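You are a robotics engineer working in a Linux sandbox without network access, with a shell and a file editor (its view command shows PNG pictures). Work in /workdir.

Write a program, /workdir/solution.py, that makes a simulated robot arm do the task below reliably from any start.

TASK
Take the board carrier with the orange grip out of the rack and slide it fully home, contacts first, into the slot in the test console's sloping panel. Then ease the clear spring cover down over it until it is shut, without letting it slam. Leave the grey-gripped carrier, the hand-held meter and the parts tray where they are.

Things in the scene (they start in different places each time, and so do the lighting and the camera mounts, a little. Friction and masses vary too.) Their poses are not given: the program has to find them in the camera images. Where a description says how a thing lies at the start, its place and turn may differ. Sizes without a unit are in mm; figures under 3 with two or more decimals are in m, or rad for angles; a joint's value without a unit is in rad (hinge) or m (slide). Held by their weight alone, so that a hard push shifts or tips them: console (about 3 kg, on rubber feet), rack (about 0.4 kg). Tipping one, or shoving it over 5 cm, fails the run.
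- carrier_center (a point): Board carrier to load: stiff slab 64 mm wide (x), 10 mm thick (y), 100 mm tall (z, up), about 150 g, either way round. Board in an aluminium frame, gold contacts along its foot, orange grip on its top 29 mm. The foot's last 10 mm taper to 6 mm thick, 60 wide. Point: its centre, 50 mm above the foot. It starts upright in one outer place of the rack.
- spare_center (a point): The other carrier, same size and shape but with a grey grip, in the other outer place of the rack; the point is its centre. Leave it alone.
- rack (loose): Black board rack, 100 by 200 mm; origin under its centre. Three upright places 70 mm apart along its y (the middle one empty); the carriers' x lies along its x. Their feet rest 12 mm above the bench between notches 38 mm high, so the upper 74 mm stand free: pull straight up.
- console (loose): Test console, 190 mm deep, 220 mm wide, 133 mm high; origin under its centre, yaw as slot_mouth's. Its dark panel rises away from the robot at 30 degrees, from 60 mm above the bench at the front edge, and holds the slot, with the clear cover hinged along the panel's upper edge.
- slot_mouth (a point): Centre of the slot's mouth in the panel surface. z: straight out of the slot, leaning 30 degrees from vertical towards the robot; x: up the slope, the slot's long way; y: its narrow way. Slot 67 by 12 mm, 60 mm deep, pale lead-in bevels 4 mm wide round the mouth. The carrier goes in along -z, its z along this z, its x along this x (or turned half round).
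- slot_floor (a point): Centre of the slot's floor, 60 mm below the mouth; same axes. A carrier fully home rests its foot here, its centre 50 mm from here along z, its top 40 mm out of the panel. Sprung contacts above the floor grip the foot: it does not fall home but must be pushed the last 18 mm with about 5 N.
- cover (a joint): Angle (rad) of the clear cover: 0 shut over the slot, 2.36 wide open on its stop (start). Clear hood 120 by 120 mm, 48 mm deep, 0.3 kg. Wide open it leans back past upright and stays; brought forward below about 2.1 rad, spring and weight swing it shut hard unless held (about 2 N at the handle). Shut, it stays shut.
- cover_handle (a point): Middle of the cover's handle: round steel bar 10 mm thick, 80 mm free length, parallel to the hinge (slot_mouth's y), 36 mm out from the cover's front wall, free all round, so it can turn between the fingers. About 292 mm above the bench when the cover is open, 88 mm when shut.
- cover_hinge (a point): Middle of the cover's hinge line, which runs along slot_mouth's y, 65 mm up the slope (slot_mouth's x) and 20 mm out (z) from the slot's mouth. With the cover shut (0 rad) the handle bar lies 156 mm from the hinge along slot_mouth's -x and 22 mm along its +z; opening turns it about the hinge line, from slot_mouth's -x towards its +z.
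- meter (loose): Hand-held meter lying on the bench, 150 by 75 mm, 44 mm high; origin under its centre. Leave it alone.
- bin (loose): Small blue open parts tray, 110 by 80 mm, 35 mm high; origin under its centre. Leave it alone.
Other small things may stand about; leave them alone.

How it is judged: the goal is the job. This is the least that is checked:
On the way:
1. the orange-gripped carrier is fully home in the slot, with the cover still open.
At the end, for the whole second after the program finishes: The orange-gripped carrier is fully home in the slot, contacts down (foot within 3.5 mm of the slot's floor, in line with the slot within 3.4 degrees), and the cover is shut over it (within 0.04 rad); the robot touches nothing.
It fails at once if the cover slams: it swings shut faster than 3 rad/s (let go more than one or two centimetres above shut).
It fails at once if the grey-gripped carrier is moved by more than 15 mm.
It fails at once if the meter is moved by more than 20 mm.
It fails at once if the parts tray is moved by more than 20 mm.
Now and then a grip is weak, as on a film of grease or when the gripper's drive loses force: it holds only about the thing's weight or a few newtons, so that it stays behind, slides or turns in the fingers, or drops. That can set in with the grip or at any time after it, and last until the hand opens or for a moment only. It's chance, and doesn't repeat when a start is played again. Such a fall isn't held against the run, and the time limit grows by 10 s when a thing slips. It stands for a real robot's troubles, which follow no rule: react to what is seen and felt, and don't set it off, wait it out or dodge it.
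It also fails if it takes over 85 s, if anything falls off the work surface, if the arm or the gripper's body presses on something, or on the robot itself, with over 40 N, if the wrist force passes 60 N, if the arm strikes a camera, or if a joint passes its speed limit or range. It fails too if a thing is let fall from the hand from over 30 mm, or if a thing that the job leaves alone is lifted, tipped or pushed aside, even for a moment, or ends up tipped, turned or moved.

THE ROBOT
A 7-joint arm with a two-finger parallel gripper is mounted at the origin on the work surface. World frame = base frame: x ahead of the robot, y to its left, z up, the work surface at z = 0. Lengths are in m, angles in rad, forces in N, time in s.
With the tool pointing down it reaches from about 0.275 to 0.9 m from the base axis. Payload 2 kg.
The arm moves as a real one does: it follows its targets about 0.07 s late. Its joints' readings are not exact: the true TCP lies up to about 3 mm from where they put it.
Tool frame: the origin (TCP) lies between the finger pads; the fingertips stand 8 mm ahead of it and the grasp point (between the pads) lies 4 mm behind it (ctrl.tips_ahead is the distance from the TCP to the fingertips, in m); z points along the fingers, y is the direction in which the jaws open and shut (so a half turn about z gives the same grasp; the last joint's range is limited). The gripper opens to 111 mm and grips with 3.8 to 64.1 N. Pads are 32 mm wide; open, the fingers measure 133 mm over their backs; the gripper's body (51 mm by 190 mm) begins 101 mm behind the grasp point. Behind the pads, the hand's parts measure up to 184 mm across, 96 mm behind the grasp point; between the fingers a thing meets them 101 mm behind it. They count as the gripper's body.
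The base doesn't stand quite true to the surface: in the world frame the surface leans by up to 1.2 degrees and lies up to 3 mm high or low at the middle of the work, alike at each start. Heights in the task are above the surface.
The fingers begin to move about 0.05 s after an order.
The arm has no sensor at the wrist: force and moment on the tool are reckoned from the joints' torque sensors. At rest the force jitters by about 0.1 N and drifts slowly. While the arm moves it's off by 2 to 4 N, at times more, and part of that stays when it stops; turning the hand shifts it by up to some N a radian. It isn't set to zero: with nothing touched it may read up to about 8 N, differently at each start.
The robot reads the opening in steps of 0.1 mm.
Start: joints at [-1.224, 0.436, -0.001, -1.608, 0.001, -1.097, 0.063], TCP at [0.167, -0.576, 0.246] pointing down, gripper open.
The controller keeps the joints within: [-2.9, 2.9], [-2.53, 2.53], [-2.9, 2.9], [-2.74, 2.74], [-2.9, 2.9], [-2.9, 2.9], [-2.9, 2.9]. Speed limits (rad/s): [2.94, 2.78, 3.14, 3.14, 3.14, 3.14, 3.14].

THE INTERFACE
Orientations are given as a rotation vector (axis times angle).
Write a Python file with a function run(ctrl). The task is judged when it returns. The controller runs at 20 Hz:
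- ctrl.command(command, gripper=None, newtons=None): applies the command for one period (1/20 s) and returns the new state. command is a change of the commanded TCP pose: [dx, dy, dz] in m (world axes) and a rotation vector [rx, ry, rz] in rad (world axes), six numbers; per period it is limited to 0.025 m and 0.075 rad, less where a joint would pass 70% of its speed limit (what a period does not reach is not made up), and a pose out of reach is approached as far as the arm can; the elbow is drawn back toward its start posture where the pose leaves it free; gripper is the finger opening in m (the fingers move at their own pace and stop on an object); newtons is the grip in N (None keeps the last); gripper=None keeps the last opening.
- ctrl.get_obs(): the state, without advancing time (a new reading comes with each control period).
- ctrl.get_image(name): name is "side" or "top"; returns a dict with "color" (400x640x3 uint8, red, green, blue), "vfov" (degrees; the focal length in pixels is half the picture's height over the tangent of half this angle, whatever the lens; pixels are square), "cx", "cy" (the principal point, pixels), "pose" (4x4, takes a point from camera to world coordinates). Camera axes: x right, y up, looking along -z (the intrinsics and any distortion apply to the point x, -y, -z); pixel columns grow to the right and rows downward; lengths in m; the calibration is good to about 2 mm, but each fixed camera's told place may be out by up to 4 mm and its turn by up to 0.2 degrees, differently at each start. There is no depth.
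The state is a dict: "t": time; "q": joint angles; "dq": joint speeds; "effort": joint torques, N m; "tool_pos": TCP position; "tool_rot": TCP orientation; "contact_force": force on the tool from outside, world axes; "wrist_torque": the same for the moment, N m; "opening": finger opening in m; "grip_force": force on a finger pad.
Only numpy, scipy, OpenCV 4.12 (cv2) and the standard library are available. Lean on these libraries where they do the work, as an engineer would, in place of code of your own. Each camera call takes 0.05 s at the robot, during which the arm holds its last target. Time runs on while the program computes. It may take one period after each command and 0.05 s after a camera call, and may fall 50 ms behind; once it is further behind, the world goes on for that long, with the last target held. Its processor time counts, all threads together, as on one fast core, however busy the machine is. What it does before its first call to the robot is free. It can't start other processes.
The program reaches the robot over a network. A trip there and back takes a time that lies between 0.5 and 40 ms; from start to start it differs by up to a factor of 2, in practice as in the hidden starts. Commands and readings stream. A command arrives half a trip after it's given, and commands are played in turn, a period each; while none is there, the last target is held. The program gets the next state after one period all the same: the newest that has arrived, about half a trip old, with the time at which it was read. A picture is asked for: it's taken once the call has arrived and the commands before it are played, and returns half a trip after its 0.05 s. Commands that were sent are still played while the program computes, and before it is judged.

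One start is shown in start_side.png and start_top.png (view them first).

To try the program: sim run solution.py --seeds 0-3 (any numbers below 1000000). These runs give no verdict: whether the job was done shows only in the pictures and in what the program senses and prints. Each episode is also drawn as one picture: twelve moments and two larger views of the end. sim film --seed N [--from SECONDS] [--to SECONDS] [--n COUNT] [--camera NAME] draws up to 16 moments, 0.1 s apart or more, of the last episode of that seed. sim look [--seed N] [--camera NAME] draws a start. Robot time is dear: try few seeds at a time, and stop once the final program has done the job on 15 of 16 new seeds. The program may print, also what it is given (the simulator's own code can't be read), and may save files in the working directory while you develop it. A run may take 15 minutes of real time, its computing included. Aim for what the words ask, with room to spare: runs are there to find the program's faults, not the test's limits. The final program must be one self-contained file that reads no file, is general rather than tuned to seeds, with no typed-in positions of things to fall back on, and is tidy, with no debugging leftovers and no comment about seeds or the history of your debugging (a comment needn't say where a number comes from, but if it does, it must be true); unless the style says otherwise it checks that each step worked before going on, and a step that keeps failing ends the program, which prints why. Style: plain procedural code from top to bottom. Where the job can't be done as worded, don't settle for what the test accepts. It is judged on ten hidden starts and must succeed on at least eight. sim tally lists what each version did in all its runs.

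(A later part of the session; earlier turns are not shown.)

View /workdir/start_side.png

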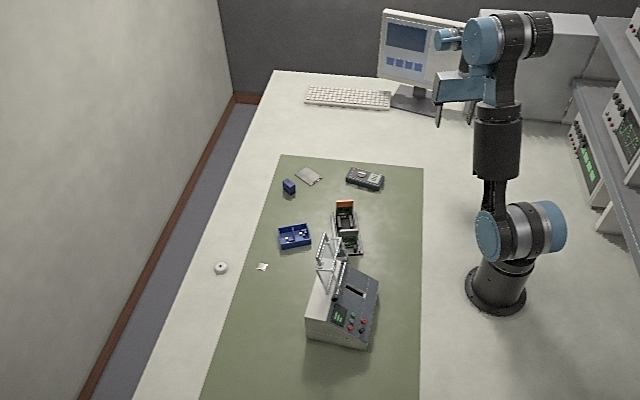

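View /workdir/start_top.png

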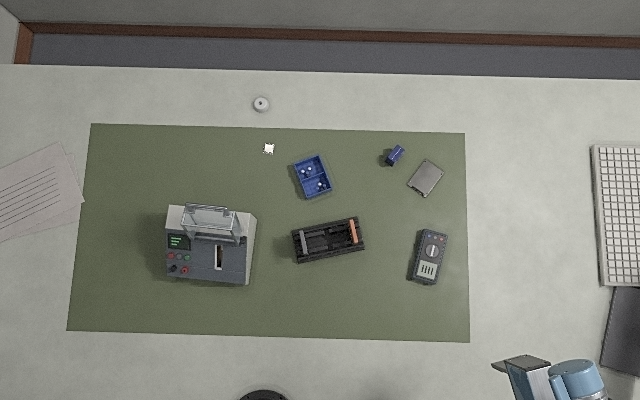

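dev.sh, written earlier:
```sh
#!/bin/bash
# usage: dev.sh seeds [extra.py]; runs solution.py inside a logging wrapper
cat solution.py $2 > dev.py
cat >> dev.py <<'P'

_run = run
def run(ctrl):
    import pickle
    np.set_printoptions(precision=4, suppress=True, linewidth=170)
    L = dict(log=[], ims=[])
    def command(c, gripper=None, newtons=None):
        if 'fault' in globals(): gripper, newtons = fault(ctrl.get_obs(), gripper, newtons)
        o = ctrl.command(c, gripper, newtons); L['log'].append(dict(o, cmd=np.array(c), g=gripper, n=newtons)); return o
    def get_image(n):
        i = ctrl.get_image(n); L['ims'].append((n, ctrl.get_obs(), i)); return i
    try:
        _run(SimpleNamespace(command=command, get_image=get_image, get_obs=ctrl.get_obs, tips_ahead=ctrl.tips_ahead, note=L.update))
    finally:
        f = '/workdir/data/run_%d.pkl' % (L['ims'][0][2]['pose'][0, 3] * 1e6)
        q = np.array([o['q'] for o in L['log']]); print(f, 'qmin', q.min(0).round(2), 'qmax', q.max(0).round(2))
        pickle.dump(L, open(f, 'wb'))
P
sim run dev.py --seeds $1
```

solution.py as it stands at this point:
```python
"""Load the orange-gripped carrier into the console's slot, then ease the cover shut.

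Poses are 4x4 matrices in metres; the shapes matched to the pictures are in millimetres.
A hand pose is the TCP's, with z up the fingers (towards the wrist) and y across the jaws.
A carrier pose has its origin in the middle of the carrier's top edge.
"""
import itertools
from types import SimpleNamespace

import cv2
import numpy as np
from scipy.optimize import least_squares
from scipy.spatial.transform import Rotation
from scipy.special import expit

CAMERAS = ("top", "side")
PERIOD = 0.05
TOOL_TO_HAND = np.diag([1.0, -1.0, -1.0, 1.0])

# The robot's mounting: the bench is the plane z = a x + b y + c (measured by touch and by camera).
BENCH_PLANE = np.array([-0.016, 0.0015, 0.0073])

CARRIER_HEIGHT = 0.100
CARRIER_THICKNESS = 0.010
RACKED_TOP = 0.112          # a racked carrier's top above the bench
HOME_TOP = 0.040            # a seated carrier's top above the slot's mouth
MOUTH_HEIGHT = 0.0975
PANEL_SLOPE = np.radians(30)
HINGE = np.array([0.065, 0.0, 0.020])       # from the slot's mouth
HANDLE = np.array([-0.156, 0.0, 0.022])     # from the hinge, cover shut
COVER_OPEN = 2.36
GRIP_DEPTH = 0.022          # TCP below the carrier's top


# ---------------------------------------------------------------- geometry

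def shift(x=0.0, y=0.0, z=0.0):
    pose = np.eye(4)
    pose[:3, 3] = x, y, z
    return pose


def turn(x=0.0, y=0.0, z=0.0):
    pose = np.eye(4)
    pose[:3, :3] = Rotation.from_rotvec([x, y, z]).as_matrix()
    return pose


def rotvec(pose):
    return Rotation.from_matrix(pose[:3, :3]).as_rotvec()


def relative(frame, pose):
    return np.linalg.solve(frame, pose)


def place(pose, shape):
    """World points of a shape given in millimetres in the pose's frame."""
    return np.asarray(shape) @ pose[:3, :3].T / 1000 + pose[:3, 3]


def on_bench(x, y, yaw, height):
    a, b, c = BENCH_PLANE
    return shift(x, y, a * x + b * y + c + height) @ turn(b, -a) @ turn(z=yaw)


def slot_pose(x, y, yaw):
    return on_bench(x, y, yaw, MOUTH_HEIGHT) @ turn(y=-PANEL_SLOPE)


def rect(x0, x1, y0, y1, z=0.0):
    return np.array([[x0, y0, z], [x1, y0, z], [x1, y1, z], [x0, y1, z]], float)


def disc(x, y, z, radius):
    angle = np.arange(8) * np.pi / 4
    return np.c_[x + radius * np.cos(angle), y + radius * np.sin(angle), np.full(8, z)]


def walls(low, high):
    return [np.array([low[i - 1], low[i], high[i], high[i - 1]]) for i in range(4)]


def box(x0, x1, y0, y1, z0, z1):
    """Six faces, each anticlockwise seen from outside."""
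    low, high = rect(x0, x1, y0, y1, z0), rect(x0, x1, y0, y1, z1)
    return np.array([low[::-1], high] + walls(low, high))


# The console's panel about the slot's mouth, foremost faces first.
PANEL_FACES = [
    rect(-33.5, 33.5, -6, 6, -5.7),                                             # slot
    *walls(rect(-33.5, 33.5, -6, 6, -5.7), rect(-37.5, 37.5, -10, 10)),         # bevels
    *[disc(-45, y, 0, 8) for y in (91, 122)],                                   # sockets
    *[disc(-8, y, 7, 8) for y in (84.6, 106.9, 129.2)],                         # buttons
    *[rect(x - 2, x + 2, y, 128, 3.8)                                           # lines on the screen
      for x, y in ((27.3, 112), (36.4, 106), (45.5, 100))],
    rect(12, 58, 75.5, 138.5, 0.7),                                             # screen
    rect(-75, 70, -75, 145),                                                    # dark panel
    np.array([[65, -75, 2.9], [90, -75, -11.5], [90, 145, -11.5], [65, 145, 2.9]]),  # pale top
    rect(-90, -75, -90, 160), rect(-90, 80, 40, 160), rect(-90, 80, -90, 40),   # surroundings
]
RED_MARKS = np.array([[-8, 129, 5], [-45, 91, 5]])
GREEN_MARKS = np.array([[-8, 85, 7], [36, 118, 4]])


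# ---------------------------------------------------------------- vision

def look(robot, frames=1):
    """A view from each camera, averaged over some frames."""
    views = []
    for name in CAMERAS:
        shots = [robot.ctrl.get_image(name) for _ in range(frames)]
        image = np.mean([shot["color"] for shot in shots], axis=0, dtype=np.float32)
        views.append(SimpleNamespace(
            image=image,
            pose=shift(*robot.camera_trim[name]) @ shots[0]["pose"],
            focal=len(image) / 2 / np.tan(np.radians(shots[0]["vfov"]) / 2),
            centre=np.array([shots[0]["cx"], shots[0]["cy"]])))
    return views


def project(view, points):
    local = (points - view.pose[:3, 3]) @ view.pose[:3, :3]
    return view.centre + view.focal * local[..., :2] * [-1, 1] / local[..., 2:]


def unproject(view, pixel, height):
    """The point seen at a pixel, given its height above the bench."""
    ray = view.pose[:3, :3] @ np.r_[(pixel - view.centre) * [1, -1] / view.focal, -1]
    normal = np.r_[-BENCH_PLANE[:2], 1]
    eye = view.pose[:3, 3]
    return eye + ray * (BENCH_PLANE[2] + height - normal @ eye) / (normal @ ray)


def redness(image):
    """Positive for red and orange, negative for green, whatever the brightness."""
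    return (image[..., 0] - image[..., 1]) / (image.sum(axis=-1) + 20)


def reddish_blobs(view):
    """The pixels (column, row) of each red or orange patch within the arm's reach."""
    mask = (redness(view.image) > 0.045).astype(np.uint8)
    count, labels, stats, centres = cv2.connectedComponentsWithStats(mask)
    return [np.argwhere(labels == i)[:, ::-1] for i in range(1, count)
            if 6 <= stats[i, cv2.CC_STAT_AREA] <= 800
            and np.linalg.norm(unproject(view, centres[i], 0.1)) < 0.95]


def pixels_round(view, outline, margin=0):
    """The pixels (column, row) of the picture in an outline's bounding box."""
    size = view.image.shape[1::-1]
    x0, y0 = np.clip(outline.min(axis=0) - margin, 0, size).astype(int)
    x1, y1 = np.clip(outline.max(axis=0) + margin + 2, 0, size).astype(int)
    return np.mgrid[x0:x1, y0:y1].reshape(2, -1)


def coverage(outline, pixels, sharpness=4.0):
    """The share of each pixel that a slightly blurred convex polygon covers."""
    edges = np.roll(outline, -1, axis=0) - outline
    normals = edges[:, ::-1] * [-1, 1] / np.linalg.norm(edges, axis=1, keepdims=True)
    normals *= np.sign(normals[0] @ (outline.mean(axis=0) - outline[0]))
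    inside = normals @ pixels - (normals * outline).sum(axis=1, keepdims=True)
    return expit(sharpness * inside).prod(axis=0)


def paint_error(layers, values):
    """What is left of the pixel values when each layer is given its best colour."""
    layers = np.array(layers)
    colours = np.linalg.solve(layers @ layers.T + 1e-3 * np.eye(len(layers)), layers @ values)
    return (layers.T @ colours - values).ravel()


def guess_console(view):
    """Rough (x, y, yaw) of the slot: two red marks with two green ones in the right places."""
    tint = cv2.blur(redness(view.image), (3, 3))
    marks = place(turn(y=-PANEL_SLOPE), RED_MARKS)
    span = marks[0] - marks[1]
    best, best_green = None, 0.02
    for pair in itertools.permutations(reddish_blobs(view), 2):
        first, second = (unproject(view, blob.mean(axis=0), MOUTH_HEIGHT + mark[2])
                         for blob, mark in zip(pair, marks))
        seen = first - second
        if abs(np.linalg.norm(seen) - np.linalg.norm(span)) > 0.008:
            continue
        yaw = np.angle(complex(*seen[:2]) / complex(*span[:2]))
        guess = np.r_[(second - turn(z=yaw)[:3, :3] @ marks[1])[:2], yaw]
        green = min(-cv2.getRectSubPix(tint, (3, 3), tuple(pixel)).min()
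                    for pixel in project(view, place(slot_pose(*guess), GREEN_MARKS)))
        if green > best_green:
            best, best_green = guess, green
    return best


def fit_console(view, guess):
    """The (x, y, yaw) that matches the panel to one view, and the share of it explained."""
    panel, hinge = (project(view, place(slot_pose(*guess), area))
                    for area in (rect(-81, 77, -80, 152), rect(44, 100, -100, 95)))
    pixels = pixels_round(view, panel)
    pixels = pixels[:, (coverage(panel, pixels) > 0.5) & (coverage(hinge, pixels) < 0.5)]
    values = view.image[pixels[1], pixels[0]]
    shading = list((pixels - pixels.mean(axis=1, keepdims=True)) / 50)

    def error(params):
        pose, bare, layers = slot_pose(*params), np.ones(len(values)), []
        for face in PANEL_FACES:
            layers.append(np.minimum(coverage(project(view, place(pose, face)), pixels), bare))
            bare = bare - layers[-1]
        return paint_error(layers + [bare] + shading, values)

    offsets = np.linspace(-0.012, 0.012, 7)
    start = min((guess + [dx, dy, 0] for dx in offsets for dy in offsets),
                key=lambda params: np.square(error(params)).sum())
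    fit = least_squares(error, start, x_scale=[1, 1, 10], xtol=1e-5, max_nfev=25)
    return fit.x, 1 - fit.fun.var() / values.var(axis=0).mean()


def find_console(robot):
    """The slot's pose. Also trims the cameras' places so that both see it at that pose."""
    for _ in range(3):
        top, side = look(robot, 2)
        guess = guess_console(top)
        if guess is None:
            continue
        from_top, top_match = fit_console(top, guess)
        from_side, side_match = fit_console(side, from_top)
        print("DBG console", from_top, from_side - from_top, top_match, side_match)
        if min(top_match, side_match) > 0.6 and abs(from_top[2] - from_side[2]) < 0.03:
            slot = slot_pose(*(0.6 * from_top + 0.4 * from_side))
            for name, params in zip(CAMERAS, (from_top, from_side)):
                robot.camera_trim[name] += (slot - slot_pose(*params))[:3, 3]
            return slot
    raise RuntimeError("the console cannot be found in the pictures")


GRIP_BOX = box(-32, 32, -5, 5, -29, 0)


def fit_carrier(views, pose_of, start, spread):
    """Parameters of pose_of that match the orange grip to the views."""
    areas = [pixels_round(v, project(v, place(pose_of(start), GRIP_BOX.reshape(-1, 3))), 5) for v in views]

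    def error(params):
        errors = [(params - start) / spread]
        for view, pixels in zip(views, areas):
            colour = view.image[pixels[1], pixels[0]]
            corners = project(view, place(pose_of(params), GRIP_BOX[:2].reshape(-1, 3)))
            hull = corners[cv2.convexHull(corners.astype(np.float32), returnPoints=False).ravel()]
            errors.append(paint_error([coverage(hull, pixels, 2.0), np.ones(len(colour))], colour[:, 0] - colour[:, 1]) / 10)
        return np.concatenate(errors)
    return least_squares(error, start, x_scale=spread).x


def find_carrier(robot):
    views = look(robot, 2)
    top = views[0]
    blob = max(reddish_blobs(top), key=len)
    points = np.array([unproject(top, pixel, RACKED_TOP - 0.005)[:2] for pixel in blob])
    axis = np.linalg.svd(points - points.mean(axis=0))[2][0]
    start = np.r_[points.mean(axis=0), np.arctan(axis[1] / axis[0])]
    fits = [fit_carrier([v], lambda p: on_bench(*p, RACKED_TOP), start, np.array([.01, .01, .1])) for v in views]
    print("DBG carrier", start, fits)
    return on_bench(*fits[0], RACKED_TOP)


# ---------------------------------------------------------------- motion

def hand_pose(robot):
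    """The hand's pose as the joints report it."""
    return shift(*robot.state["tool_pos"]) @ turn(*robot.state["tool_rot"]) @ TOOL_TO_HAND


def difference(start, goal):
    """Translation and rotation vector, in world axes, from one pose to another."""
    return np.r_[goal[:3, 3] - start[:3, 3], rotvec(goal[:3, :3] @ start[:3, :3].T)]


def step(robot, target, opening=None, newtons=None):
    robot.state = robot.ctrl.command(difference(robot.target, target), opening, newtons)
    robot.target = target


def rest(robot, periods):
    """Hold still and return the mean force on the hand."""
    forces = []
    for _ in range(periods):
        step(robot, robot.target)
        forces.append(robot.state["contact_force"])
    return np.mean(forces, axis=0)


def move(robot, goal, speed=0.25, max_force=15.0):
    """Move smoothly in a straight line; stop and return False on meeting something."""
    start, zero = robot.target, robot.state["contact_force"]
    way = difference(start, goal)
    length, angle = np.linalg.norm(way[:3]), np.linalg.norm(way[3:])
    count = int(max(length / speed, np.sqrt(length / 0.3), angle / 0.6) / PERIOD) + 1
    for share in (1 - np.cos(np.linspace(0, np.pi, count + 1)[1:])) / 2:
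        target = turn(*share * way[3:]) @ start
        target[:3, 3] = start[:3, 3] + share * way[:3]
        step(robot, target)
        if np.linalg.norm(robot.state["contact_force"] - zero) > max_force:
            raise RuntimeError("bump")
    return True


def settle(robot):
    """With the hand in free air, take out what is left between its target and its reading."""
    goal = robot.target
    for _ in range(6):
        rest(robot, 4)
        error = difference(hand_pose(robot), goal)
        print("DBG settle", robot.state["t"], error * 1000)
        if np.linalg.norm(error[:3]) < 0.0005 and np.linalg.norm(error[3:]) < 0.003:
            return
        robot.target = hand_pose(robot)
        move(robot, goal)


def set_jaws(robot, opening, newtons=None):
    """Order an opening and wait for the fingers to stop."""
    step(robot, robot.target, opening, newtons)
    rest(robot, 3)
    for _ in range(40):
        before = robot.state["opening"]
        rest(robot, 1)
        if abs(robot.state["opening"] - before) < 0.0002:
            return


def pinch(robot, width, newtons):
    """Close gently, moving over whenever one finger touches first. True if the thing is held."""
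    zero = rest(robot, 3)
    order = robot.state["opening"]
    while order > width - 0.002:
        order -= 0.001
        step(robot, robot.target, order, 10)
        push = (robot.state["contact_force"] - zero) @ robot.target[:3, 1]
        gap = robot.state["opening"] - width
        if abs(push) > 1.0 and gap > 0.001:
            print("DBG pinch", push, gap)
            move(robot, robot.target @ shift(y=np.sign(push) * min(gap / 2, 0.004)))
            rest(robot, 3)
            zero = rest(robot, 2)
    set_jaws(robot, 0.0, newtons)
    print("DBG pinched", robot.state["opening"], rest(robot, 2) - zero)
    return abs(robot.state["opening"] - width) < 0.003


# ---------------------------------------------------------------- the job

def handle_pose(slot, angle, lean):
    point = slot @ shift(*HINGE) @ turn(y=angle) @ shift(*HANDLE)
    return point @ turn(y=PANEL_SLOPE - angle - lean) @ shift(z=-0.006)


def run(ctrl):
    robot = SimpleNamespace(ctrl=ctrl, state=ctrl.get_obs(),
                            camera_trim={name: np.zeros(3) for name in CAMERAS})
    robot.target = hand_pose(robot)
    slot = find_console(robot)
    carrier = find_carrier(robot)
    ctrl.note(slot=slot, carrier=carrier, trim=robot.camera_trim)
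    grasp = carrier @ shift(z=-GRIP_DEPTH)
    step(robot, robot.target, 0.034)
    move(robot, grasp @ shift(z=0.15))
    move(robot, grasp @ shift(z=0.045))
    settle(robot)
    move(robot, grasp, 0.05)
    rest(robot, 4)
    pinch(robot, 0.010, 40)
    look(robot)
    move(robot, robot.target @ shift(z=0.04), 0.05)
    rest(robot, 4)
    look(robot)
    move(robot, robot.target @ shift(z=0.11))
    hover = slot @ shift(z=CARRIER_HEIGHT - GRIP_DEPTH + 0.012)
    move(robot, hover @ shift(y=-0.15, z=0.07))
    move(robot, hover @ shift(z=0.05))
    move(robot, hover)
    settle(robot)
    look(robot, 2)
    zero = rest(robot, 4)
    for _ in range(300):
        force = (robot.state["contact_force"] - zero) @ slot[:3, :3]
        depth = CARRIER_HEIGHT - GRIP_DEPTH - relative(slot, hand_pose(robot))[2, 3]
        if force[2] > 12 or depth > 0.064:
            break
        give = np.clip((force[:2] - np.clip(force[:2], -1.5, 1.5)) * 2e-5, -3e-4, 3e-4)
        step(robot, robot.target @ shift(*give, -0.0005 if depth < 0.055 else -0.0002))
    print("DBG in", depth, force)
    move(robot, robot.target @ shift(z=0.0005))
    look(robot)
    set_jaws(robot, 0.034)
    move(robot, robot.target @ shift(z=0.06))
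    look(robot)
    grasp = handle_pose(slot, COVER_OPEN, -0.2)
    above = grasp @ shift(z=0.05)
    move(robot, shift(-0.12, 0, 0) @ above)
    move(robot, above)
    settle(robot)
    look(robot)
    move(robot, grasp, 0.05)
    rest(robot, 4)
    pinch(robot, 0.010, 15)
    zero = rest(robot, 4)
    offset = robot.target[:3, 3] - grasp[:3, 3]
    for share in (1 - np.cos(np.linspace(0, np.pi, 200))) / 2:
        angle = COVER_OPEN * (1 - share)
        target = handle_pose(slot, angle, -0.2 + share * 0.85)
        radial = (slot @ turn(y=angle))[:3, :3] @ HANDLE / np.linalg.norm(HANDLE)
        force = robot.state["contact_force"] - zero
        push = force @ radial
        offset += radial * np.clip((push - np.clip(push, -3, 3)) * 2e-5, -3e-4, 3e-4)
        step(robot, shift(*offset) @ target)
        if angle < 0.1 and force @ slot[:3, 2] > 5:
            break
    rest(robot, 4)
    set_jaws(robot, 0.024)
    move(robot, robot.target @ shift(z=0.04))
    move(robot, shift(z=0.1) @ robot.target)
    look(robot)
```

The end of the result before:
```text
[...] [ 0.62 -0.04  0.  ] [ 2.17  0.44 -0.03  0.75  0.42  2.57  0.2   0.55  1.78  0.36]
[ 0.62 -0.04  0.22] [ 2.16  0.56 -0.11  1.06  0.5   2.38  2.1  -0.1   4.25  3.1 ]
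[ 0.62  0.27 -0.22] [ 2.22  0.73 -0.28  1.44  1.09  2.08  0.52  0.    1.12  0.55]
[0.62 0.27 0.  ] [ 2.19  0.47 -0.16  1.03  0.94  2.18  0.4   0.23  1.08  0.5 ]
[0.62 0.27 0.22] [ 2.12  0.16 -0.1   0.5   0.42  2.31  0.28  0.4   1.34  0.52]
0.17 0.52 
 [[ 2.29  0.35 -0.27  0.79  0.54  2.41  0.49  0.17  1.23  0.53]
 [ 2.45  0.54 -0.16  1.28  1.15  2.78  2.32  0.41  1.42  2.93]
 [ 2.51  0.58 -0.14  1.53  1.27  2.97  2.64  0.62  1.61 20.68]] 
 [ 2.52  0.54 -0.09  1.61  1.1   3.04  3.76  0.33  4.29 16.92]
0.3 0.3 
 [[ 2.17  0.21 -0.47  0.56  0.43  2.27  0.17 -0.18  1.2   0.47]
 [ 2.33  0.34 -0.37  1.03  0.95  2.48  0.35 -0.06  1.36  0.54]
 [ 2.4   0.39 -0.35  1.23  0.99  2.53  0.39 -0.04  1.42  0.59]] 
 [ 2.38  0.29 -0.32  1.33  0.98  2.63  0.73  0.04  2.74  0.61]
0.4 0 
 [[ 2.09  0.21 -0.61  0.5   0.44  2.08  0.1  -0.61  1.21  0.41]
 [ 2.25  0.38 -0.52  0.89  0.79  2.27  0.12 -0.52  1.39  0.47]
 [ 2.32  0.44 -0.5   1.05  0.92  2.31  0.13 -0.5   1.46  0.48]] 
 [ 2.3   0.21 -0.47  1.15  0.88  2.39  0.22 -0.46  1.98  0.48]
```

```bash
cd /workdir; grep -n "^GRIP_BOX\|^GRIP_DEPTH\|^GREEN_MARKS" solution.py; python3 - <<'E'
s=open('solution.py').read()
s=s[:s.index('GRIP_BOX = box')]
s=s.replace('''GRIP_DEPTH = 0.022          # TCP below the carrier's top
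''','''HANDLE_THICKNESS = 0.010

GRIP_DEPTH = 0.020          # TCP below the carrier's top
GRIP_PITCH = 0.22           # the hand leans this much less than the slot, which spares elbow and wrist
HANDLE_DEPTH = 0.008        # handle bar behind the TCP
LEAN_OPEN, LEAN_SHUT = -0.2, 0.28           # the hand's lean towards the robot while on the handle
''').replace('''CARRIER_THICKNESS = 0.010
''','''CARRIER_WIDTH = 0.064
CARRIER_THICKNESS = 0.010
''').replace('''HOME_TOP = 0.040            # a seated carrier's top above the slot's mouth
''','''NOTCH_DEPTH = 0.038
SLOT_DEPTH = 0.060
''').replace('''CARRIER_HEIGHT = 0.100
''','''# The arm: each joint's axis and the offset to the next joint (fitted to the robot's own readings).
JOINT_AXES = np.array([[0, 0, 1], [0, 1, 0], [0, 0, 1], [0, -1, 0], [0, 0, 1], [0, -1, 0], [0, 0, 1.0]])
LINKS = np.array([[0, 0, 0.31], [0, 0.09, 0.528], [0, -0.078, 0], [0, 0, 0.422],
                  [0, -0.05, 0], [0, 0, 0.35], [0, 0, 0]])
JOINT_LIMITS = np.array([2.9, 2.53, 2.9, 2.74, 2.9, 2.9, 2.9])

CARRIER_HEIGHT = 0.100
''').replace('''[36, 118, 4]])
''','''[36, 118, 4]])

ORANGE_GRIP = box(-32, 32, -5, 5, -29, 0)
ORANGE_MIDDLE = shift(z=-0.0145)
CARRIER_FRAME = box(-32, 32, -5, 5, -98, -29)
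CARRIER_BOARD = box(-27, 27, -5, 5, -87, -29)[[3, 5]]
HAND_PARTS = [box(-28, 28, -98, 98, 98, 195), box(-50, 50, -50, 50, 195, 410)]
''')
s+='''def outline(view, points):
    corners = project(view, points.reshape(-1, 3))
    return corners[cv2.convexHull(corners.astype(np.float32), returnPoints=False).ravel()]


def facing(view, faces):
    """The projections of those faces that are turned towards the camera."""
    return [face for face in project(view, faces)
            if cv2.contourArea(face.astype(np.float32), oriented=True) < -0.1]


def patch(robot, view, points, backdrop=None, hidden=()):
    """The pixels round some world points, less those behind the hand or other given solids."""
    pixels = pixels_round(view, outline(view, points), 5)
    for solid in [place(hand_pose(robot), part) for part in HAND_PARTS] + list(hidden):
        pixels = pixels[:, coverage(outline(view, solid), pixels) < 0.02]
    colour = view.image[pixels[1], pixels[0]]
    return SimpleNamespace(
        view=view, pixels=pixels, orange=colour @ [1, -0.75, -0.25], grey=colour.mean(axis=1),
        backdrop=backdrop and backdrop.image[pixels[1], pixels[0]].mean(axis=1))


def carrier_error(area, carrier, fingers=()):
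    """Mismatch, in units of the pixels' scatter, between a patch and the carrier at a pose.

    The orange grip is matched by hue. Given a backdrop, the whole slab is matched by brightness too.
    """
    view, pixels = area.view, area.pixels
    side = relative(carrier, view.pose)[1, 3] * carrier[:3, 1]
    near = [finger for finger in fingers if (finger.mean(axis=(0, 1)) - carrier[:3, 3]) @ side > 0]
    parts = [[outline(view, finger) for finger in near], facing(view, place(carrier, ORANGE_GRIP))]
    if area.backdrop is not None:
        parts += [facing(view, place(carrier, CARRIER_BOARD)), facing(view, place(carrier, CARRIER_FRAME[2:])),
                  [outline(view, finger) for finger in fingers]]
    bare, layers = np.ones(pixels.shape[1]), []
    for face in itertools.chain(*parts):
        layers.append(np.minimum(coverage(face, pixels, 3.0), bare))
        bare = bare - layers[-1]
    grip = layers[len(near):len(near) + len(parts[1])]
    error = paint_error(grip + [np.ones_like(bare)], area.orange) / 6
    if area.backdrop is not None:
        error = np.r_[error, np.arcsinh(paint_error(layers + [bare * area.backdrop], area.grey) / 20)]
    return error


def fit_carrier(areas, pose_of, spread, steps=30):
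    """The pose pose_of(params) that best matches the patches, params being about 0 +- spread."""
    def error(params):
        pose = pose_of(params * spread)
        return np.concatenate([params] + [carrier_error(area, pose) for area in areas])

    fit = least_squares(error, np.zeros(len(spread)), ftol=1e-4, max_nfev=steps)
    return pose_of(fit.x * spread), fit.cost


def orange_blob(view):
    """The pixels of the orange grip (red buttons are smaller and less yellow), or None."""
    def yellowness(blob):
        red, green, blue = view.image[blob[:, 1], blob[:, 0]].mean(axis=0)
        return (green - blue) / (red - green)

    return max((blob for blob in reddish_blobs(view) if len(blob) > 75 and yellowness(blob) > 0.2),
               key=len, default=None)


def find_racked_carrier(robot, views):
    """The pose of the carrier standing in the rack."""
    blob = orange_blob(views[0])
    if blob is None:
        raise RuntimeError("the orange grip cannot be found in the pictures")
    points = np.array([unproject(views[0], pixel, RACKED_TOP - 0.005)[:2] for pixel in blob], np.float32)
    dx, dy, x, y = cv2.fitLine(points, cv2.DIST_L2, 0, 0.001, 0.001).ravel()
    guess = on_bench(x, y, np.arctan(dy / dx), RACKED_TOP)
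    area = patch(robot, views[0], place(guess, ORANGE_GRIP))
    return fit_carrier([area], lambda p: guess @ shift(p[0], p[1]) @ turn(z=p[2]), [0.005, 0.005, 0.2])[0]


def find_slotted_carrier(robot, views, slot):
    """The pose of the carrier if it stands in the slot, at whatever depth; otherwise None."""
    areas = [patch(robot, view, place(slot, box(-40, 40, -12, 12, 0, 100))) for view in views]
    guess = min((slot @ shift(z=top) for top in np.arange(0.04, 0.095, 0.005)),
                key=lambda pose: sum(np.square(carrier_error(area, pose)).sum() for area in areas))
    pose, cost = fit_carrier(areas, lambda p: guess @ shift(*p), [0.0003, 0.0003, 0.01])
    match = 1 - 2 * cost / sum(np.square((area.orange - area.orange.mean()) / 6).sum()
                               for area in areas if len(area.orange))
    print("DBG slotted", relative(slot, pose)[:3, 3], match)
    return pose if match > 0.6 and np.abs(relative(slot, pose)[:2, 3]).max() < 0.005 else None


def find_fallen_carrier(robot, views, scene):
    """The pose of the carrier, however it lies or leans."""
    top, side = views
    blobs = [orange_blob(view) for view in views]
    if blobs[0] is None:
        raise RuntimeError("the carrier is lost from sight")
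    middle = unproject(top, blobs[0].mean(axis=0), CARRIER_THICKNESS)
    if blobs[1] is not None:
        fit = least_squares(lambda point: np.ravel([project(view, point) - blob.mean(axis=0)
                                                    for view, blob in zip(views, blobs)]), middle)
        if np.abs(fit.fun).max() < 4:
            middle = fit.x
    console = place(scene.console, box(*CONSOLE_BOUNDS[0]))
    behind = relative(scene.console, shift(*middle))[1, 3] < CONSOLE_BOUNDS[0][2] / 1000
    reach = place(shift(*middle), box(-90, 90, -90, 90, -40, 20))
    areas = [patch(robot, top, reach, scene.backdrops[0]),
             patch(robot, side, reach, scene.backdrops[1], [console] if behind else [])]

    def best_fit(guesses, change, spread):
        ranked = sorted(guesses, key=lambda guess: sum(
            np.square(carrier_error(area, guess @ np.linalg.inv(ORANGE_MIDDLE))).sum() for area in areas))
        return min((fit_carrier(areas, lambda p: guess @ change(p) @ np.linalg.inv(ORANGE_MIDDLE), spread, 12)
                    for guess in ranked[:3]), key=lambda result: result[1])

    yaws = np.radians(np.arange(0, 360, 20))
    flat, flat_cost = best_fit(
        [on_bench(*middle[:2], yaw, CARRIER_THICKNESS / 2) @ turn(x=np.pi / 2) for yaw in yaws],
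        lambda p: shift(x=p[0], z=p[1]) @ turn(y=p[2]), [0.01, 0.01, 0.3])
    leaning, leaning_cost = best_fit(
        [shift(*middle) @ turn(z=yaw) @ turn(x=tip) @ turn(y=skew)
         for yaw in yaws for tip in (0.2, 0.8, 1.4, 2.0) for skew in (-0.5, 0, 0.5)],
        lambda p: shift(*p[:3]) @ turn(*p[3:]), [0.01] * 3 + [0.3] * 3)
    nearly_flat = abs(leaning[2, 1]) > 0.97 and abs(leaning[2, 3] - flat[2, 3]) < 0.009
    print("DBG fallen", flat_cost, leaning_cost, difference(flat, leaning), flat[:3, 2:].T)
    return flat if nearly_flat or flat_cost < 1.05 * leaning_cost else leaning


def find_held_carrier(robot, scene, grip):
    """The carrier's pose in the hand as seen now, and how far it has slid and turned in the fingers."""
    views, hand = look(robot), hand_pose(robot)
    half = grip.width * 500
    fingers = [box(-16, 16, half, half + 11, -8, 100), box(-16, 16, -half - 11, -half, -8, 100)]
    reach = place(hand @ grip.carrier, box(-70, 70, -10, 10, -120, 10))
    by_edges = grip.width == CARRIER_WIDTH
    hidden = [place(hand, finger) for finger in fingers if by_edges]
    areas = [patch(robot, view, reach, backdrop, hidden) for view, backdrop in zip(views, scene.backdrops)]
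    spread = np.array([0.001, 0.001, 0.001, 0.004, 0.004, 0.05])

    def poses(params):
        *offset, across, along, angle = params * spread
        true_hand = hand @ shift(*offset)
        return true_hand, true_hand @ shift(x=across, z=along) @ turn(y=angle) @ grip.carrier

    def error(params):
        true_hand, carrier = poses(params)
        solids = [place(true_hand, finger) for finger in fingers if not by_edges]
        return np.concatenate([params] + [carrier_error(area, carrier, solids) for area in areas])

    start = min((np.array([0, 0, 0, 0, along, angle]) / spread
                 for along in (0.008, 0, -0.008, -0.016) for angle in np.linspace(-0.6, 0.6, 9)),
                key=lambda params: np.square(error(params)).sum())
    params = start + least_squares(lambda p: error(start + p), np.zeros(6), ftol=1e-4, max_nfev=15).x
    slip = (params * spread)[3:]
    print("DBG held", robot.state["t"], params * spread * 1000)
    return relative(hand, poses(params)[1]), np.hypot(*slip[:2]), abs(slip[2])


# ---------------------------------------------------------------- motion

def hand_pose(robot):
    """The hand's pose as the joints report it."""
    return shift(*robot.state["tool_pos"]) @ turn(*robot.state["tool_rot"]) @ TOOL_TO_HAND


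def step(robot, target, opening=None, newtons=None):
    robot.state = robot.ctrl.command(difference(robot.target, target), opening, newtons)
    robot.target = target


def rest(robot, periods):
    """Hold still and return the mean force on the hand."""
    forces = []
    for _ in range(periods):
        step(robot, robot.target)
        forces.append(robot.state["contact_force"])
    return np.mean(forces, axis=0)


def easing(seconds):
    """Shares of the way, one for each period, of a minimum-jerk move."""
    time = np.linspace(0, 1, int(seconds / PERIOD) + 2)[1:]
    return time ** 3 * (10 - 15 * time + 6 * time ** 2)


def try_move(robot, goal, speed=0.24, max_force=18.0):
    """Move in a straight line. On meeting something, go back a little and return False."""
    start, zero = robot.target, robot.state["contact_force"]
    length, angle = np.linalg.norm(difference(start, goal).reshape(2, 3), axis=1)
    path = [between(start, goal, share)
            for share in easing(max(length / speed, np.sqrt(length / 0.12), angle / 0.7))]
    for index, target in enumerate(path):
        step(robot, target)
        if np.linalg.norm(robot.state["contact_force"] - zero) > max_force:
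            for earlier in path[max(index - 10, 0):index][::-1]:
                step(robot, earlier)
            return False
    return True


def move(robot, goal, speed=0.24):
    if not try_move(robot, goal, speed):
        raise RuntimeError("the hand met something in its way")


def settle(robot):
    """With the hand in free air, take out what is left between its target and its reading."""
    goal = robot.target
    for _ in range(4):
        rest(robot, 3)
        errors = []
        for _ in range(4):
            rest(robot, 1)
            errors.append(difference(goal, hand_pose(robot)))
        error = np.mean(errors, axis=0)
        print("DBG settle", round(robot.state["t"], 1), (error * 1000).round(1))
        robot.target = moved(goal, error)
        move(robot, goal)
        if np.linalg.norm(error[:3]) < 0.003 and np.linalg.norm(error[3:]) < 0.01:
            return
    raise RuntimeError("the arm cannot reach the pose it needs")


def press(robot, direction, distance, newtons):
    """Creep along a direction until it is resisted with the given force. False if it never is."""
    zero = rest(robot, 2)
    for _ in range(int(distance / 0.0002)):
        step(robot, shift(*direction * 0.0002) @ robot.target)
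        if (zero - robot.state["contact_force"]) @ direction > newtons:
            return True
    return False


def give_way(force, threshold):
    """The distance to yield in one period to a force."""
    return np.clip((force - np.clip(force, -threshold, threshold)) * 3e-5, -3e-4, 3e-4)


def set_jaws(robot, opening, newtons=None):
    """Order an opening and wait for the fingers to stop."""
    step(robot, robot.target, opening, newtons)
    rest(robot, 3)
    for _ in range(40):
        before = robot.state["opening"]
        rest(robot, 1)
        if abs(robot.state["opening"] - before) < 0.0002:
            return


def holds(robot, width):
    return abs(robot.state["opening"] - width) < 0.003


def pinch(robot, width, newtons):
    """Close gently, moving over whenever one finger touches first. True if the thing is held."""
    rest(robot, 3)
    zero = rest(robot, 3)
    for order in np.arange(robot.state["opening"], width - 0.002, -0.0012):
        step(robot, robot.target, order, 10)
        push = (robot.state["contact_force"] - zero) @ robot.target[:3, 1]
        gap = robot.state["opening"] - width
        if abs(push) > 1.2 and gap > 0.001:
            print("DBG pinch", push, gap)
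            move(robot, robot.target @ shift(y=np.sign(push) * min(gap / 2, 0.003)))
            rest(robot, 4)
            zero = rest(robot, 2)
    set_jaws(robot, 0.0, newtons)
    print("DBG pinched", robot.state["t"], robot.state["opening"], robot.state["contact_force"] - zero)
    return holds(robot, width)


# ---------------------------------------------------------------- choosing a grasp

def arm_model(joints):
    """The hand's pose, the Jacobian and the joints' places."""
    pose, places, axes = np.eye(4), [], []
    for angle, axis, link in zip(joints, JOINT_AXES, LINKS):
        places.append(pose[:3, 3].copy())
        axes.append(pose[:3, :3] @ axis)
        pose[:3, :3] = pose[:3, :3] @ cv2.Rodrigues(axis * angle)[0]
        pose[:3, 3] += pose[:3, :3] @ link
    return pose * [-1, -1, 1, 1] @ TOOL_TO_HAND, np.c_[np.cross(axes, pose[:3, 3] - places), axes].T, places


def joint_margin(robot, route):
    """Roughly the least room the joints would have along a route; negative if it cannot be followed."""
    joints, margin = np.array(robot.state["q"]), np.inf
    for start, goal in zip([robot.target] + route, route):
        for share in np.linspace(0.05, 1, 20):
            pose, jacobian, places = arm_model(joints)
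            drift = (robot.start_joints - joints) * [0, 1, 1, 1, 1, 1, 0] * 0.06
            change = drift + np.linalg.pinv(jacobian) @ (
                difference(pose, between(start, goal, share)) - jacobian @ drift)
            joints += change
            margin = min(margin, (JOINT_LIMITS - np.abs(joints)).min())
            if margin < 0 or np.abs(change).max() > 0.4 or places[3][2] < 0.35:
                return -1.0
    return margin


def hand_is_clear(scene, hand, opening):
    """Whether the open hand keeps off the console, its cover, the rack and the other carrier."""
    back = opening * 500 + 11
    spans = [(-16, 16, back - 11, back, -8, 100), (-16, 16, -back, 11 - back, -8, 100),
             (-28, 28, -98, 98, 98, 195), (-50, 50, -50, 50, 195, 410)]
    points = place(hand, np.concatenate([np.mgrid[x0:x1:5j, y0:y1:9j, z0:z1:9j].reshape(3, -1).T
                                         for x0, x1, y0, y1, z0, z1 in spans]))
    for frame, bounds in scene.obstacles:
        local = (points - frame[:3, 3]) @ frame[:3, :3] * 1000
        if ((local > bounds[::2]) & (local < bounds[1::2])).all(axis=1).any():
            return False
    return True


def raised(pose, height):
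    return shift(z=max(height - pose[2, 3], 0)) @ pose


def face_grip(scene, carrier):
    """The usual grip, on the faces of a standing carrier."""
    if carrier[:3, 0] @ scene.slot[:3, 0] < 0:
        carrier = carrier @ turn(z=np.pi)
    hold = shift(z=-GRIP_DEPTH) @ turn(y=GRIP_PITCH)
    show = scene.slot @ shift(x=-0.01, z=CARRIER_HEIGHT + 0.06) @ hold
    beside = raised(shift(*-0.16 * scene.slot[:3, 1]) @ show, CARRY_HEIGHT)
    return SimpleNamespace(hand=carrier @ hold, carrier=np.linalg.inv(hold), width=CARRIER_THICKNESS,
                           way_out=carrier[:3, 2], route=[beside, show])


def edge_grip(robot, scene, carrier):
    """A grip across the edges of a lying carrier from which the arm can stand it in the slot."""
    if carrier[2, 1] < 0:
        carrier = carrier @ turn(z=np.pi)
    for lean, depth, side, spin in itertools.product(
            np.radians([40, 25, 10, 0]), (0.022, 0.01), (0, np.pi), (np.pi / 2, -np.pi / 2)):
        # The fingertips' lowest corner comes level with the carrier's underside, `depth` from its top.
        hold = (shift(y=-CARRIER_THICKNESS / 2, z=-depth) @ turn(x=lean - np.pi / 2)
                @ shift(y=0.016, z=robot.ctrl.tips_ahead) @ turn(z=spin))
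        hand = carrier @ hold
        seated = scene.slot @ turn(z=side) @ shift(z=CARRIER_HEIGHT - STANDING_DEPTH) @ hold
        show = shift(*0.1 * scene.slot[:3, 2]) @ seated
        level = scene.console @ shift(x=-0.1, z=0.3) @ turn(z=side) @ turn(x=np.pi / 2) @ hold
        poses = [shift(z=height) @ hand for height in (0.002, 0.05, 0.1, 0.15)] + [seated]
        if not all(hand_is_clear(scene, pose, CARRIER_WIDTH + JAW_ROOM) for pose in poses):
            continue
        above = raised(hand, CARRY_HEIGHT)
        if joint_margin(robot, [above, hand, above, level, show, seated, show, level, scene.lookout]) > 0.1:
            print("DBG edge grip", lean, depth, side, spin)
            return SimpleNamespace(hand=hand, carrier=np.linalg.inv(hold), width=CARRIER_WIDTH,
                                   way_out=np.array([0, 0, 1.0]), route=[level, show])
    raise RuntimeError("the carrier has fallen where the hand cannot take hold of it")


# ---------------------------------------------------------------- the job

def survey(robot):
    """Find the console, the carrier and the rack."""
    slot = find_console(robot)
    views = look(robot, 2)
    racked = find_racked_carrier(robot, views)
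    # The black rack extends to the darker side of the carrier.
    rack = min((racked @ turn(z=yaw) @ shift(y=0.07, z=-RACKED_TOP) for yaw in (0, np.pi)),
               key=lambda pose: cv2.getRectSubPix(
                   views[0].image, (15, 15), tuple(project(views[0], pose[:3, 3]))).mean())
    console = slot @ turn(y=PANEL_SLOPE) @ shift(z=-MOUTH_HEIGHT)
    return SimpleNamespace(
        slot=slot, console=console, racked=racked, backdrops=views,
        lookout=slot @ shift(x=-0.01, z=0.14) @ turn(y=GRIP_PITCH),
        obstacles=[(console, bounds) for bounds in CONSOLE_BOUNDS] + [(rack, bounds) for bounds in RACK_BOUNDS])


def let_go(robot, grip, way_out):
    set_jaws(robot, grip.width + JAW_ROOM, 20)
    move(robot, shift(*0.05 * way_out) @ robot.target)


def take_hold(robot, grip):
    """Come down on the carrier and grip it. False, with the hand drawn back, if that fails."""
    step(robot, robot.target, grip.width + JAW_ROOM, 20)
    move(robot, shift(*0.045 * grip.way_out) @ grip.hand)
    settle(robot)
    if grip.width == CARRIER_THICKNESS:
        arrived = try_move(robot, grip.hand, 0.04, 7)
    else:
        arrived = try_move(robot, shift(z=0.006) @ grip.hand, 0.025, 7)
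        if arrived:
            press(robot, -grip.way_out, 0.009, 3)
            step(robot, shift(z=0.002) @ robot.target)
    if arrived and pinch(robot, grip.width, 30 if grip.width == CARRIER_THICKNESS else 50):
        return True
    print("The fingers missed the carrier.")
    let_go(robot, grip, grip.way_out)
    return False


def grip_is_firm(robot, grip):
    """Check against the rack's floor that the grip can pass on the push that the slot needs."""
    start = robot.target
    firm = press(robot, -grip.way_out, 0.003, 5)
    step(robot, shift(*0.0005 * grip.way_out) @ robot.target)
    rest(robot, 3)
    print("DBG firm", firm, difference(start, robot.target)[:3])
    return firm


def carry(robot, grip):
    """Lift the carrier and bring it over the slot. False if it leaves the fingers."""
    clear = shift(*0.045 * grip.way_out) @ robot.target
    for pose in [clear, raised(clear, CARRY_HEIGHT)] + grip.route:
        move(robot, pose, 0.05 if pose is clear else 0.24)
        if not holds(robot, grip.width):
            return False
    settle(robot)
    return holds(robot, grip.width)


def slide_in(robot, grip, mouth, full_depth, newtons):
    """Push the carrier down a slot, yielding sideways, until it stops. Returns (depth, stopped)."""
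    zero, depths = rest(robot, 3), []
    for _ in range(300):
        force = (robot.state["contact_force"] - zero) @ mouth[:3, :3]
        depth = CARRIER_HEIGHT - relative(mouth, hand_pose(robot) @ grip.carrier)[2, 3]
        depths.append(depth)
        near_floor = depth > full_depth - 0.007
        stalled = len(depths) > 16 and depth - depths[-8 if near_floor else -16] < 0.0003
        stopped = stalled and force[2] > 0.7 * newtons or np.linalg.norm(force) > 35
        if stopped or depth > full_depth + 0.005 or not holds(robot, grip.width):
            break
        pace = 0.00025 if near_floor else 0.0004 if -0.006 < depth < 0.016 else 0.001
        advance = np.clip((newtons - force[2]) * pace / newtons, -0.0002, pace)
        if force[2] > 0.6 * newtons:
            advance = np.clip((newtons - force[2]) * 2e-5, -0.0002, advance)
        step(robot, shift(*mouth[:3, :3] @ np.r_[give_way(force[:2], 1.5), -advance]) @ robot.target)
    print("DBG slid", robot.state["t"], depth, stopped, force, relative(mouth, hand_pose(robot) @ grip.carrier)[:2, 3])
    return depth, stopped


def insert(robot, grip, mouth, full_depth, newtons):
    """Line the carrier up just outside a slot and slide it in. Returns (depth, stopped)."""
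    move(robot, mouth @ shift(z=CARRIER_HEIGHT + 0.01) @ np.linalg.inv(grip.carrier))
    settle(robot)
    return slide_in(robot, grip, mouth, full_depth, newtons)


def return_to_rack(robot, scene, grip):
    """Stand a carrier that has slipped in the fingers back in the rack, for a fresh grip."""
    notch = scene.racked @ shift(z=NOTCH_DEPTH - CARRIER_HEIGHT)
    move(robot, shift(z=0.02) @ grip.route[0])
    for offset in (0, 0.003, -0.003, 0.006, -0.006):
        move(robot, scene.racked @ shift(z=0.14) @ np.linalg.inv(grip.carrier))
        rest(robot, 4)
        if not holds(robot, grip.width):
            return
        grip.carrier = find_held_carrier(robot, scene, grip)[0]
        depth, _ = insert(robot, grip, notch @ shift(x=offset), NOTCH_DEPTH - 0.005, 4)
        if depth > NOTCH_DEPTH / 2:
            let_go(robot, grip, notch[:3, 2])
            return
    raise RuntimeError("the slipped carrier does not go back into the rack")


def put_in_slot(robot, scene, grip):
    """From over the slot: check the grip, insert and let go. True if the slot's floor was felt."""
    by_faces = grip.width == CARRIER_THICKNESS
    for offset in (0, 0.004, -0.004):
        seen, slid, turned = find_held_carrier(robot, scene, grip)
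        if turned > 0.05 or not by_faces:
            grip.carrier = seen
        else:
            # The rack set the carrier's angle better than the cameras can tell it.
            grip.carrier = shift(*((seen - grip.carrier) @ shift(z=-0.04))[:3, 3]) @ grip.carrier
        if by_faces and (slid > 0.009 or turned > 0.12):
            print("The carrier has slipped in the fingers.")
            return_to_rack(robot, scene, grip)
            return False
        full_depth = SLOT_DEPTH if by_faces else STANDING_DEPTH - 0.005
        depth, stopped = insert(robot, grip, scene.slot @ shift(y=offset), full_depth, PUSH)
        if not holds(robot, grip.width):
            return False
        if depth > 0.025:
            return leave_in_slot(robot, scene, grip, depth, stopped)
        print("The carrier caught at the slot's mouth.")
        step(robot, shift(*0.002 * scene.slot[:3, 2]) @ robot.target)
        rest(robot, 4)
        move(robot, shift(*0.035 * scene.slot[:3, 2]) @ robot.target, 0.04)
        move(robot, grip.route[-1])
        settle(robot)
    raise RuntimeError("the carrier does not enter the slot")


def leave_in_slot(robot, scene, grip, depth, stopped):
    """Let go of the inserted carrier and draw back. True if it had stopped on the slot's floor."""
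    step(robot, shift(*0.0004 * scene.slot[:3, 2]) @ robot.target)
    let_go(robot, grip, scene.slot[:3, 2])
    if grip.width == CARRIER_WIDTH:
        for pose in grip.route[::-1]:
            move(robot, pose)
    move(robot, scene.lookout)
    return stopped and depth > SLOT_DEPTH - 0.005


def load_carrier(robot, scene):
    """Get the carrier fully home, starting afresh from wherever it is after each slip."""
    carrier, in_rack, in_slot = scene.racked, True, False
    for _ in range(6):
        grip = face_grip(scene, carrier) if carrier[2, 2] > 0.7 else edge_grip(robot, scene, carrier)
        felt_floor = False
        if in_slot:
            if take_hold(robot, grip):
                felt_floor = leave_in_slot(robot, scene, grip, *slide_in(robot, grip, scene.slot, SLOT_DEPTH, PUSH))
        else:
            if np.linalg.norm(difference(robot.target, grip.hand)[:2]) > 0.02:
                step(robot, robot.target, grip.width + JAW_ROOM, 20)
                move(robot, raised(shift(*0.045 * grip.way_out) @ grip.hand, CARRY_HEIGHT))
            if take_hold(robot, grip):
                if in_rack and not grip_is_firm(robot, grip):
                    print("The fingers slide on the carrier.")
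                    let_go(robot, grip, grip.way_out)
                    continue
                felt_floor = carry(robot, grip) and put_in_slot(robot, scene, grip)

        carrier = find_slotted_carrier(robot, look(robot), scene.slot)
        if carrier is not None and felt_floor:
            if abs(relative(scene.slot, carrier)[2, 3] - CARRIER_HEIGHT + SLOT_DEPTH) < 0.003:
                return
        print("The carrier is not home yet.")
        if robot.target is not scene.lookout or carrier is None:
            carrier = None
        in_slot, in_rack = carrier is not None, False
        if carrier is None:
            carrier, in_rack, in_slot = search_carrier(robot, scene)
    raise RuntimeError("the carrier could not be brought home")


def search_carrier(robot, scene):
    """Clear the view and find the carrier. Returns (pose, in the rack, in the slot)."""
    set_jaws(robot, robot.state["opening"] + JAW_ROOM, 20)
    move(robot, raised(robot.target, CARRY_HEIGHT))
    move(robot, robot.start_pose)
    views = look(robot)
    carrier = find_slotted_carrier(robot, views, scene.slot)
    if carrier is not None:
        move(robot, scene.lookout)
        return carrier, False, True
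    carrier = find_racked_carrier(robot, views)
    change = difference(scene.racked, carrier)
    if np.linalg.norm(change[:3]) < 0.006 and abs(change[5]) < 0.1:
        scene.racked = carrier
        return carrier, True, False
    return find_fallen_carrier(robot, views, scene), False, False


def handle_pose(slot, angle):
    """The hand on the cover's handle. It leans early, so that the bar bears on a pad as the cover falls."""
    lean = np.interp(angle, [0.8, COVER_OPEN], [LEAN_SHUT, LEAN_OPEN])
    bar = slot @ shift(*HINGE) @ turn(y=angle) @ shift(*HANDLE)
    return bar @ turn(y=PANEL_SLOPE - angle - lean) @ shift(z=-HANDLE_DEPTH) @ turn(z=np.pi / 2)


def grip_handle(robot, slot):
    grasp = handle_pose(slot, COVER_OPEN)
    above = grasp @ shift(z=0.045)
    step(robot, robot.target, HANDLE_THICKNESS + JAW_ROOM, 20)
    move(robot, above @ shift(y=0.08, z=0.01))
    for offset in (0, 0.008, -0.008):
        move(robot, above @ shift(y=offset))
        settle(robot)
        if try_move(robot, grasp @ shift(y=offset), 0.04, 7) and pinch(robot, HANDLE_THICKNESS, 20):
            return
        print("The fingers missed the handle.")
        set_jaws(robot, HANDLE_THICKNESS + JAW_ROOM)
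    raise RuntimeError("the cover's handle cannot be gripped")


def shut_cover(robot, slot):
    """Lead the handle round the hinge, yielding along the radius, until the cover rests on the panel."""
    zero = rest(robot, 3)
    offset = np.zeros(3)
    start_offset = (robot.target - handle_pose(slot, COVER_OPEN))[:3, 3]
    for angle in np.r_[COVER_OPEN - (COVER_OPEN - 0.06) * easing(7.0), np.arange(0.06, -0.12, -0.002)]:
        if not holds(robot, HANDLE_THICKNESS):
            print("The handle has left the fingers.")
            break
        radius = (slot @ turn(y=angle))[:3, :3] @ HANDLE / np.linalg.norm(HANDLE)
        force = robot.state["contact_force"] - zero
        if angle < 0.2 and force @ slot[:3, 2] > 6:
            break
        offset += radius * give_way(force @ radius, 4.0)
        step(robot, shift(*offset + start_offset * max(angle / COVER_OPEN, 0)) @ handle_pose(slot, angle))
    print("DBG shut", robot.state["t"], angle, offset, force @ slot[:3, :3])
    step(robot, shift(*0.0005 * slot[:3, 2]) @ robot.target)
    set_jaws(robot, HANDLE_THICKNESS + 0.014)
    move(robot, robot.target @ shift(z=0.04))
    move(robot, robot.target @ shift(z=0.12))
    look(robot)


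def run(ctrl):
    robot = SimpleNamespace(ctrl=ctrl, state=ctrl.get_obs(),
                            camera_trim={name: np.zeros(3) for name in CAMERAS})
    robot.target = robot.start_pose = hand_pose(robot)
    robot.start_joints = np.array(robot.state["q"])
    try:
        scene = survey(robot)
        ctrl.note(slot=scene.slot, scene=scene, trim=robot.camera_trim)  # DBG
        load_carrier(robot, scene)
        grip_handle(robot, scene.slot)
        shut_cover(robot, scene.slot)
    except RuntimeError as reason:
        print(f"Stopped: {reason}.")
        return
    print("Done: the carrier is home and the cover is shut.")
'''
s=s.replace('''def place(pose''','''def difference(start, goal):
    """Translation and rotation vector, in world axes, from one pose to another."""
    return np.r_[goal[:3, 3] - start[:3, 3], rotvec(goal[:3, :3] @ start[:3, :3].T)]


def moved(pose, change):
    """The pose after such a translation and rotation."""
    result = turn(*change[3:]) @ pose
    result[:3, 3] = pose[:3, 3] + change[:3]
    return result


def between(start, goal, share):
    return moved(start, share * difference(start, goal))


def place(pose''').replace('''HANDLE_DEPTH = 0.008 ''','''JAW_ROOM = 0.024            # the open jaws exceed a thing's size by this much
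CARRY_HEIGHT = 0.24         # TCP height at which the carrier clears the rack and the hand the cover
PUSH = 13.0                 # newtons with which the carrier is seated
STANDING_DEPTH = 0.036      # how far a carrier held by its edges is put in before it is gripped afresh
HANDLE_DEPTH = 0.008 ''').replace('''HANDLE_THICKNESS = 0.010
''','''HANDLE_THICKNESS = 0.010
# Bounding boxes (x0, x1, y0, y1, z0, z1) in mm: console and open cover about the point under the
# slot's mouth; the rack and the other carrier about the rack's origin.
CONSOLE_BOUNDS = [(-68, 128, -78, 148, -10, 136), (25, 125, -80, 70, 130, 305)]
RACK_BOUNDS = [(-52, 52, -102, 102, -10, 48), (-38, 38, 59, 81, 0, 118)]
''').replace('''        if robot.target is not scene.lookout or carrier is None:
            carrier = None
''','''        if not np.allclose(robot.target, scene.lookout):
            carrier = None
''')
open('solution.py','w').write(s)
E
./dev.sh 0-1
```

```text
32:GRIP_DEPTH = 0.022          # TCP below the carrier's top
104:GREEN_MARKS = np.array([[-8, 85, 7], [36, 118, 4]])
236:GRIP_BOX = box(-32, 32, -5, 5, -29, 0)
seed 0: ran (43.43 s, 0.69 s of it while the program computed)
  peaks (forces smoothed over 0.04 s; joint_speed as a share of its limit): {'wrist_N': 13.14, 'joint_speed': 0.61}
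  printed:
    DBG console [ 0.4732  0.1619 -0.2127] [-0.0074  0.0002  0.0017] 0.7718505156242327 0.8659829706554237
    DBG settle 5.1 [ 0.  -0.6  1.1 -0.  -1.8  0.1]
    DBG pinched 8.0083 0.009882 [-0.1609  0.2377 -0.0344]
    DBG firm True [-0.      0.     -0.0003]
    DBG settle 13.4 [ 0.4 -0.6  0.3  0.4 -1.4 -0.9]
    DBG held 13.4583 [-1.7456 -0.3116  0.8926  3.2775  0.2467 13.8786]
    DBG settle 14.8 [-0.1  1.1  0.1  0.7 -0.   2. ]
    DBG slid 21.6 0.059179085962975934 True [0.9863 1.4733 9.9966] [-0.0005 -0.0003]
    DBG slotted [0.0004 0.0003 0.0421] 0.9188338386301946
    DBG settle 27.2 [-0.2  0.3  0.1 -1.2 -2.4  1.1]
    DBG pinched 30.1167 0.009516 [-1.7681 -0.0026 -0.4598]
    DBG shut 40.0167 -0.0480000000000001 [ 0.0001 -0.     -0.0003] [-3.6094  1.1165  6.1736]
    Done: the carrier is home and the cover is shut.
    /workdir/data/run_419836.pkl qmin [-1.22 -0.12 -0.56 -2.38 -0.46 -1.53 -1.11] qmax [ 1.36  0.7   0.37 -1.3   0.15 -0.19  1.2 ]
seed 1: ran (42.29 s, 0.78 s of it while the program computed)
  peaks (forces smoothed over 0.04 s; joint_speed as a share of its limit): {'wrist_N': 12.0, 'joint_speed': 0.38}
  printed:
    DBG console [0.5517 0.0684 0.1992] [ 0.0021 -0.0072  0.0058] 0.7342183502546713 0.8742458134348936
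    DBG settle 4.6 [-0.  -0.5  0.9 -0.2 -1.5 -0. ]
    DBG pinched 7.4833 0.009882 [-0.3804  0.0571 -0.193 ]
    DBG firm True [-0.      0.     -0.0005]
    DBG settle 12.7 [ 0.  -1.4 -0.4 -0.6  0.2 -2.1]
    DBG held 12.8833 [-4.839   2.3043  0.8129  7.2753  1.9517 32.1073]
    DBG settle 14.3 [ 0.4  1.5  1.   1.  -2.   2.3]
    DBG slid 21.55 0.05923718232095035 True [ 0.5035  0.1701 12.4052] [-0.0007 -0.0007]
    DBG slotted [-0.0003  0.0005  0.0426] 0.9282232276852271
    DBG settle 27.2 [-0.5 -0.3 -0.  -2.5 -1.3  0.5]
    DBG pinched 30.0667 0.009516 [0.4739 0.0742 0.2661]
    DBG shut 38.7667 -5.551115123125783e-17 [0.0004 0.0001 0.0001] [6.0044 5.3631 6.4699]
    Done: the carrier is home and the cover is shut.
    /workdir/data/run_405162.pkl qmin [-1.22  0.03 -0.22 -2.31 -0.23 -1.65 -1.81] qmax [ 0.38  0.82  0.33 -1.07  0.21 -0.19  0.06]
seed 0 drawn, picture: /workdir/pics/film_16_0.png
seed 1 drawn, picture: /workdir/pics/film_16_1.png
2 run
```

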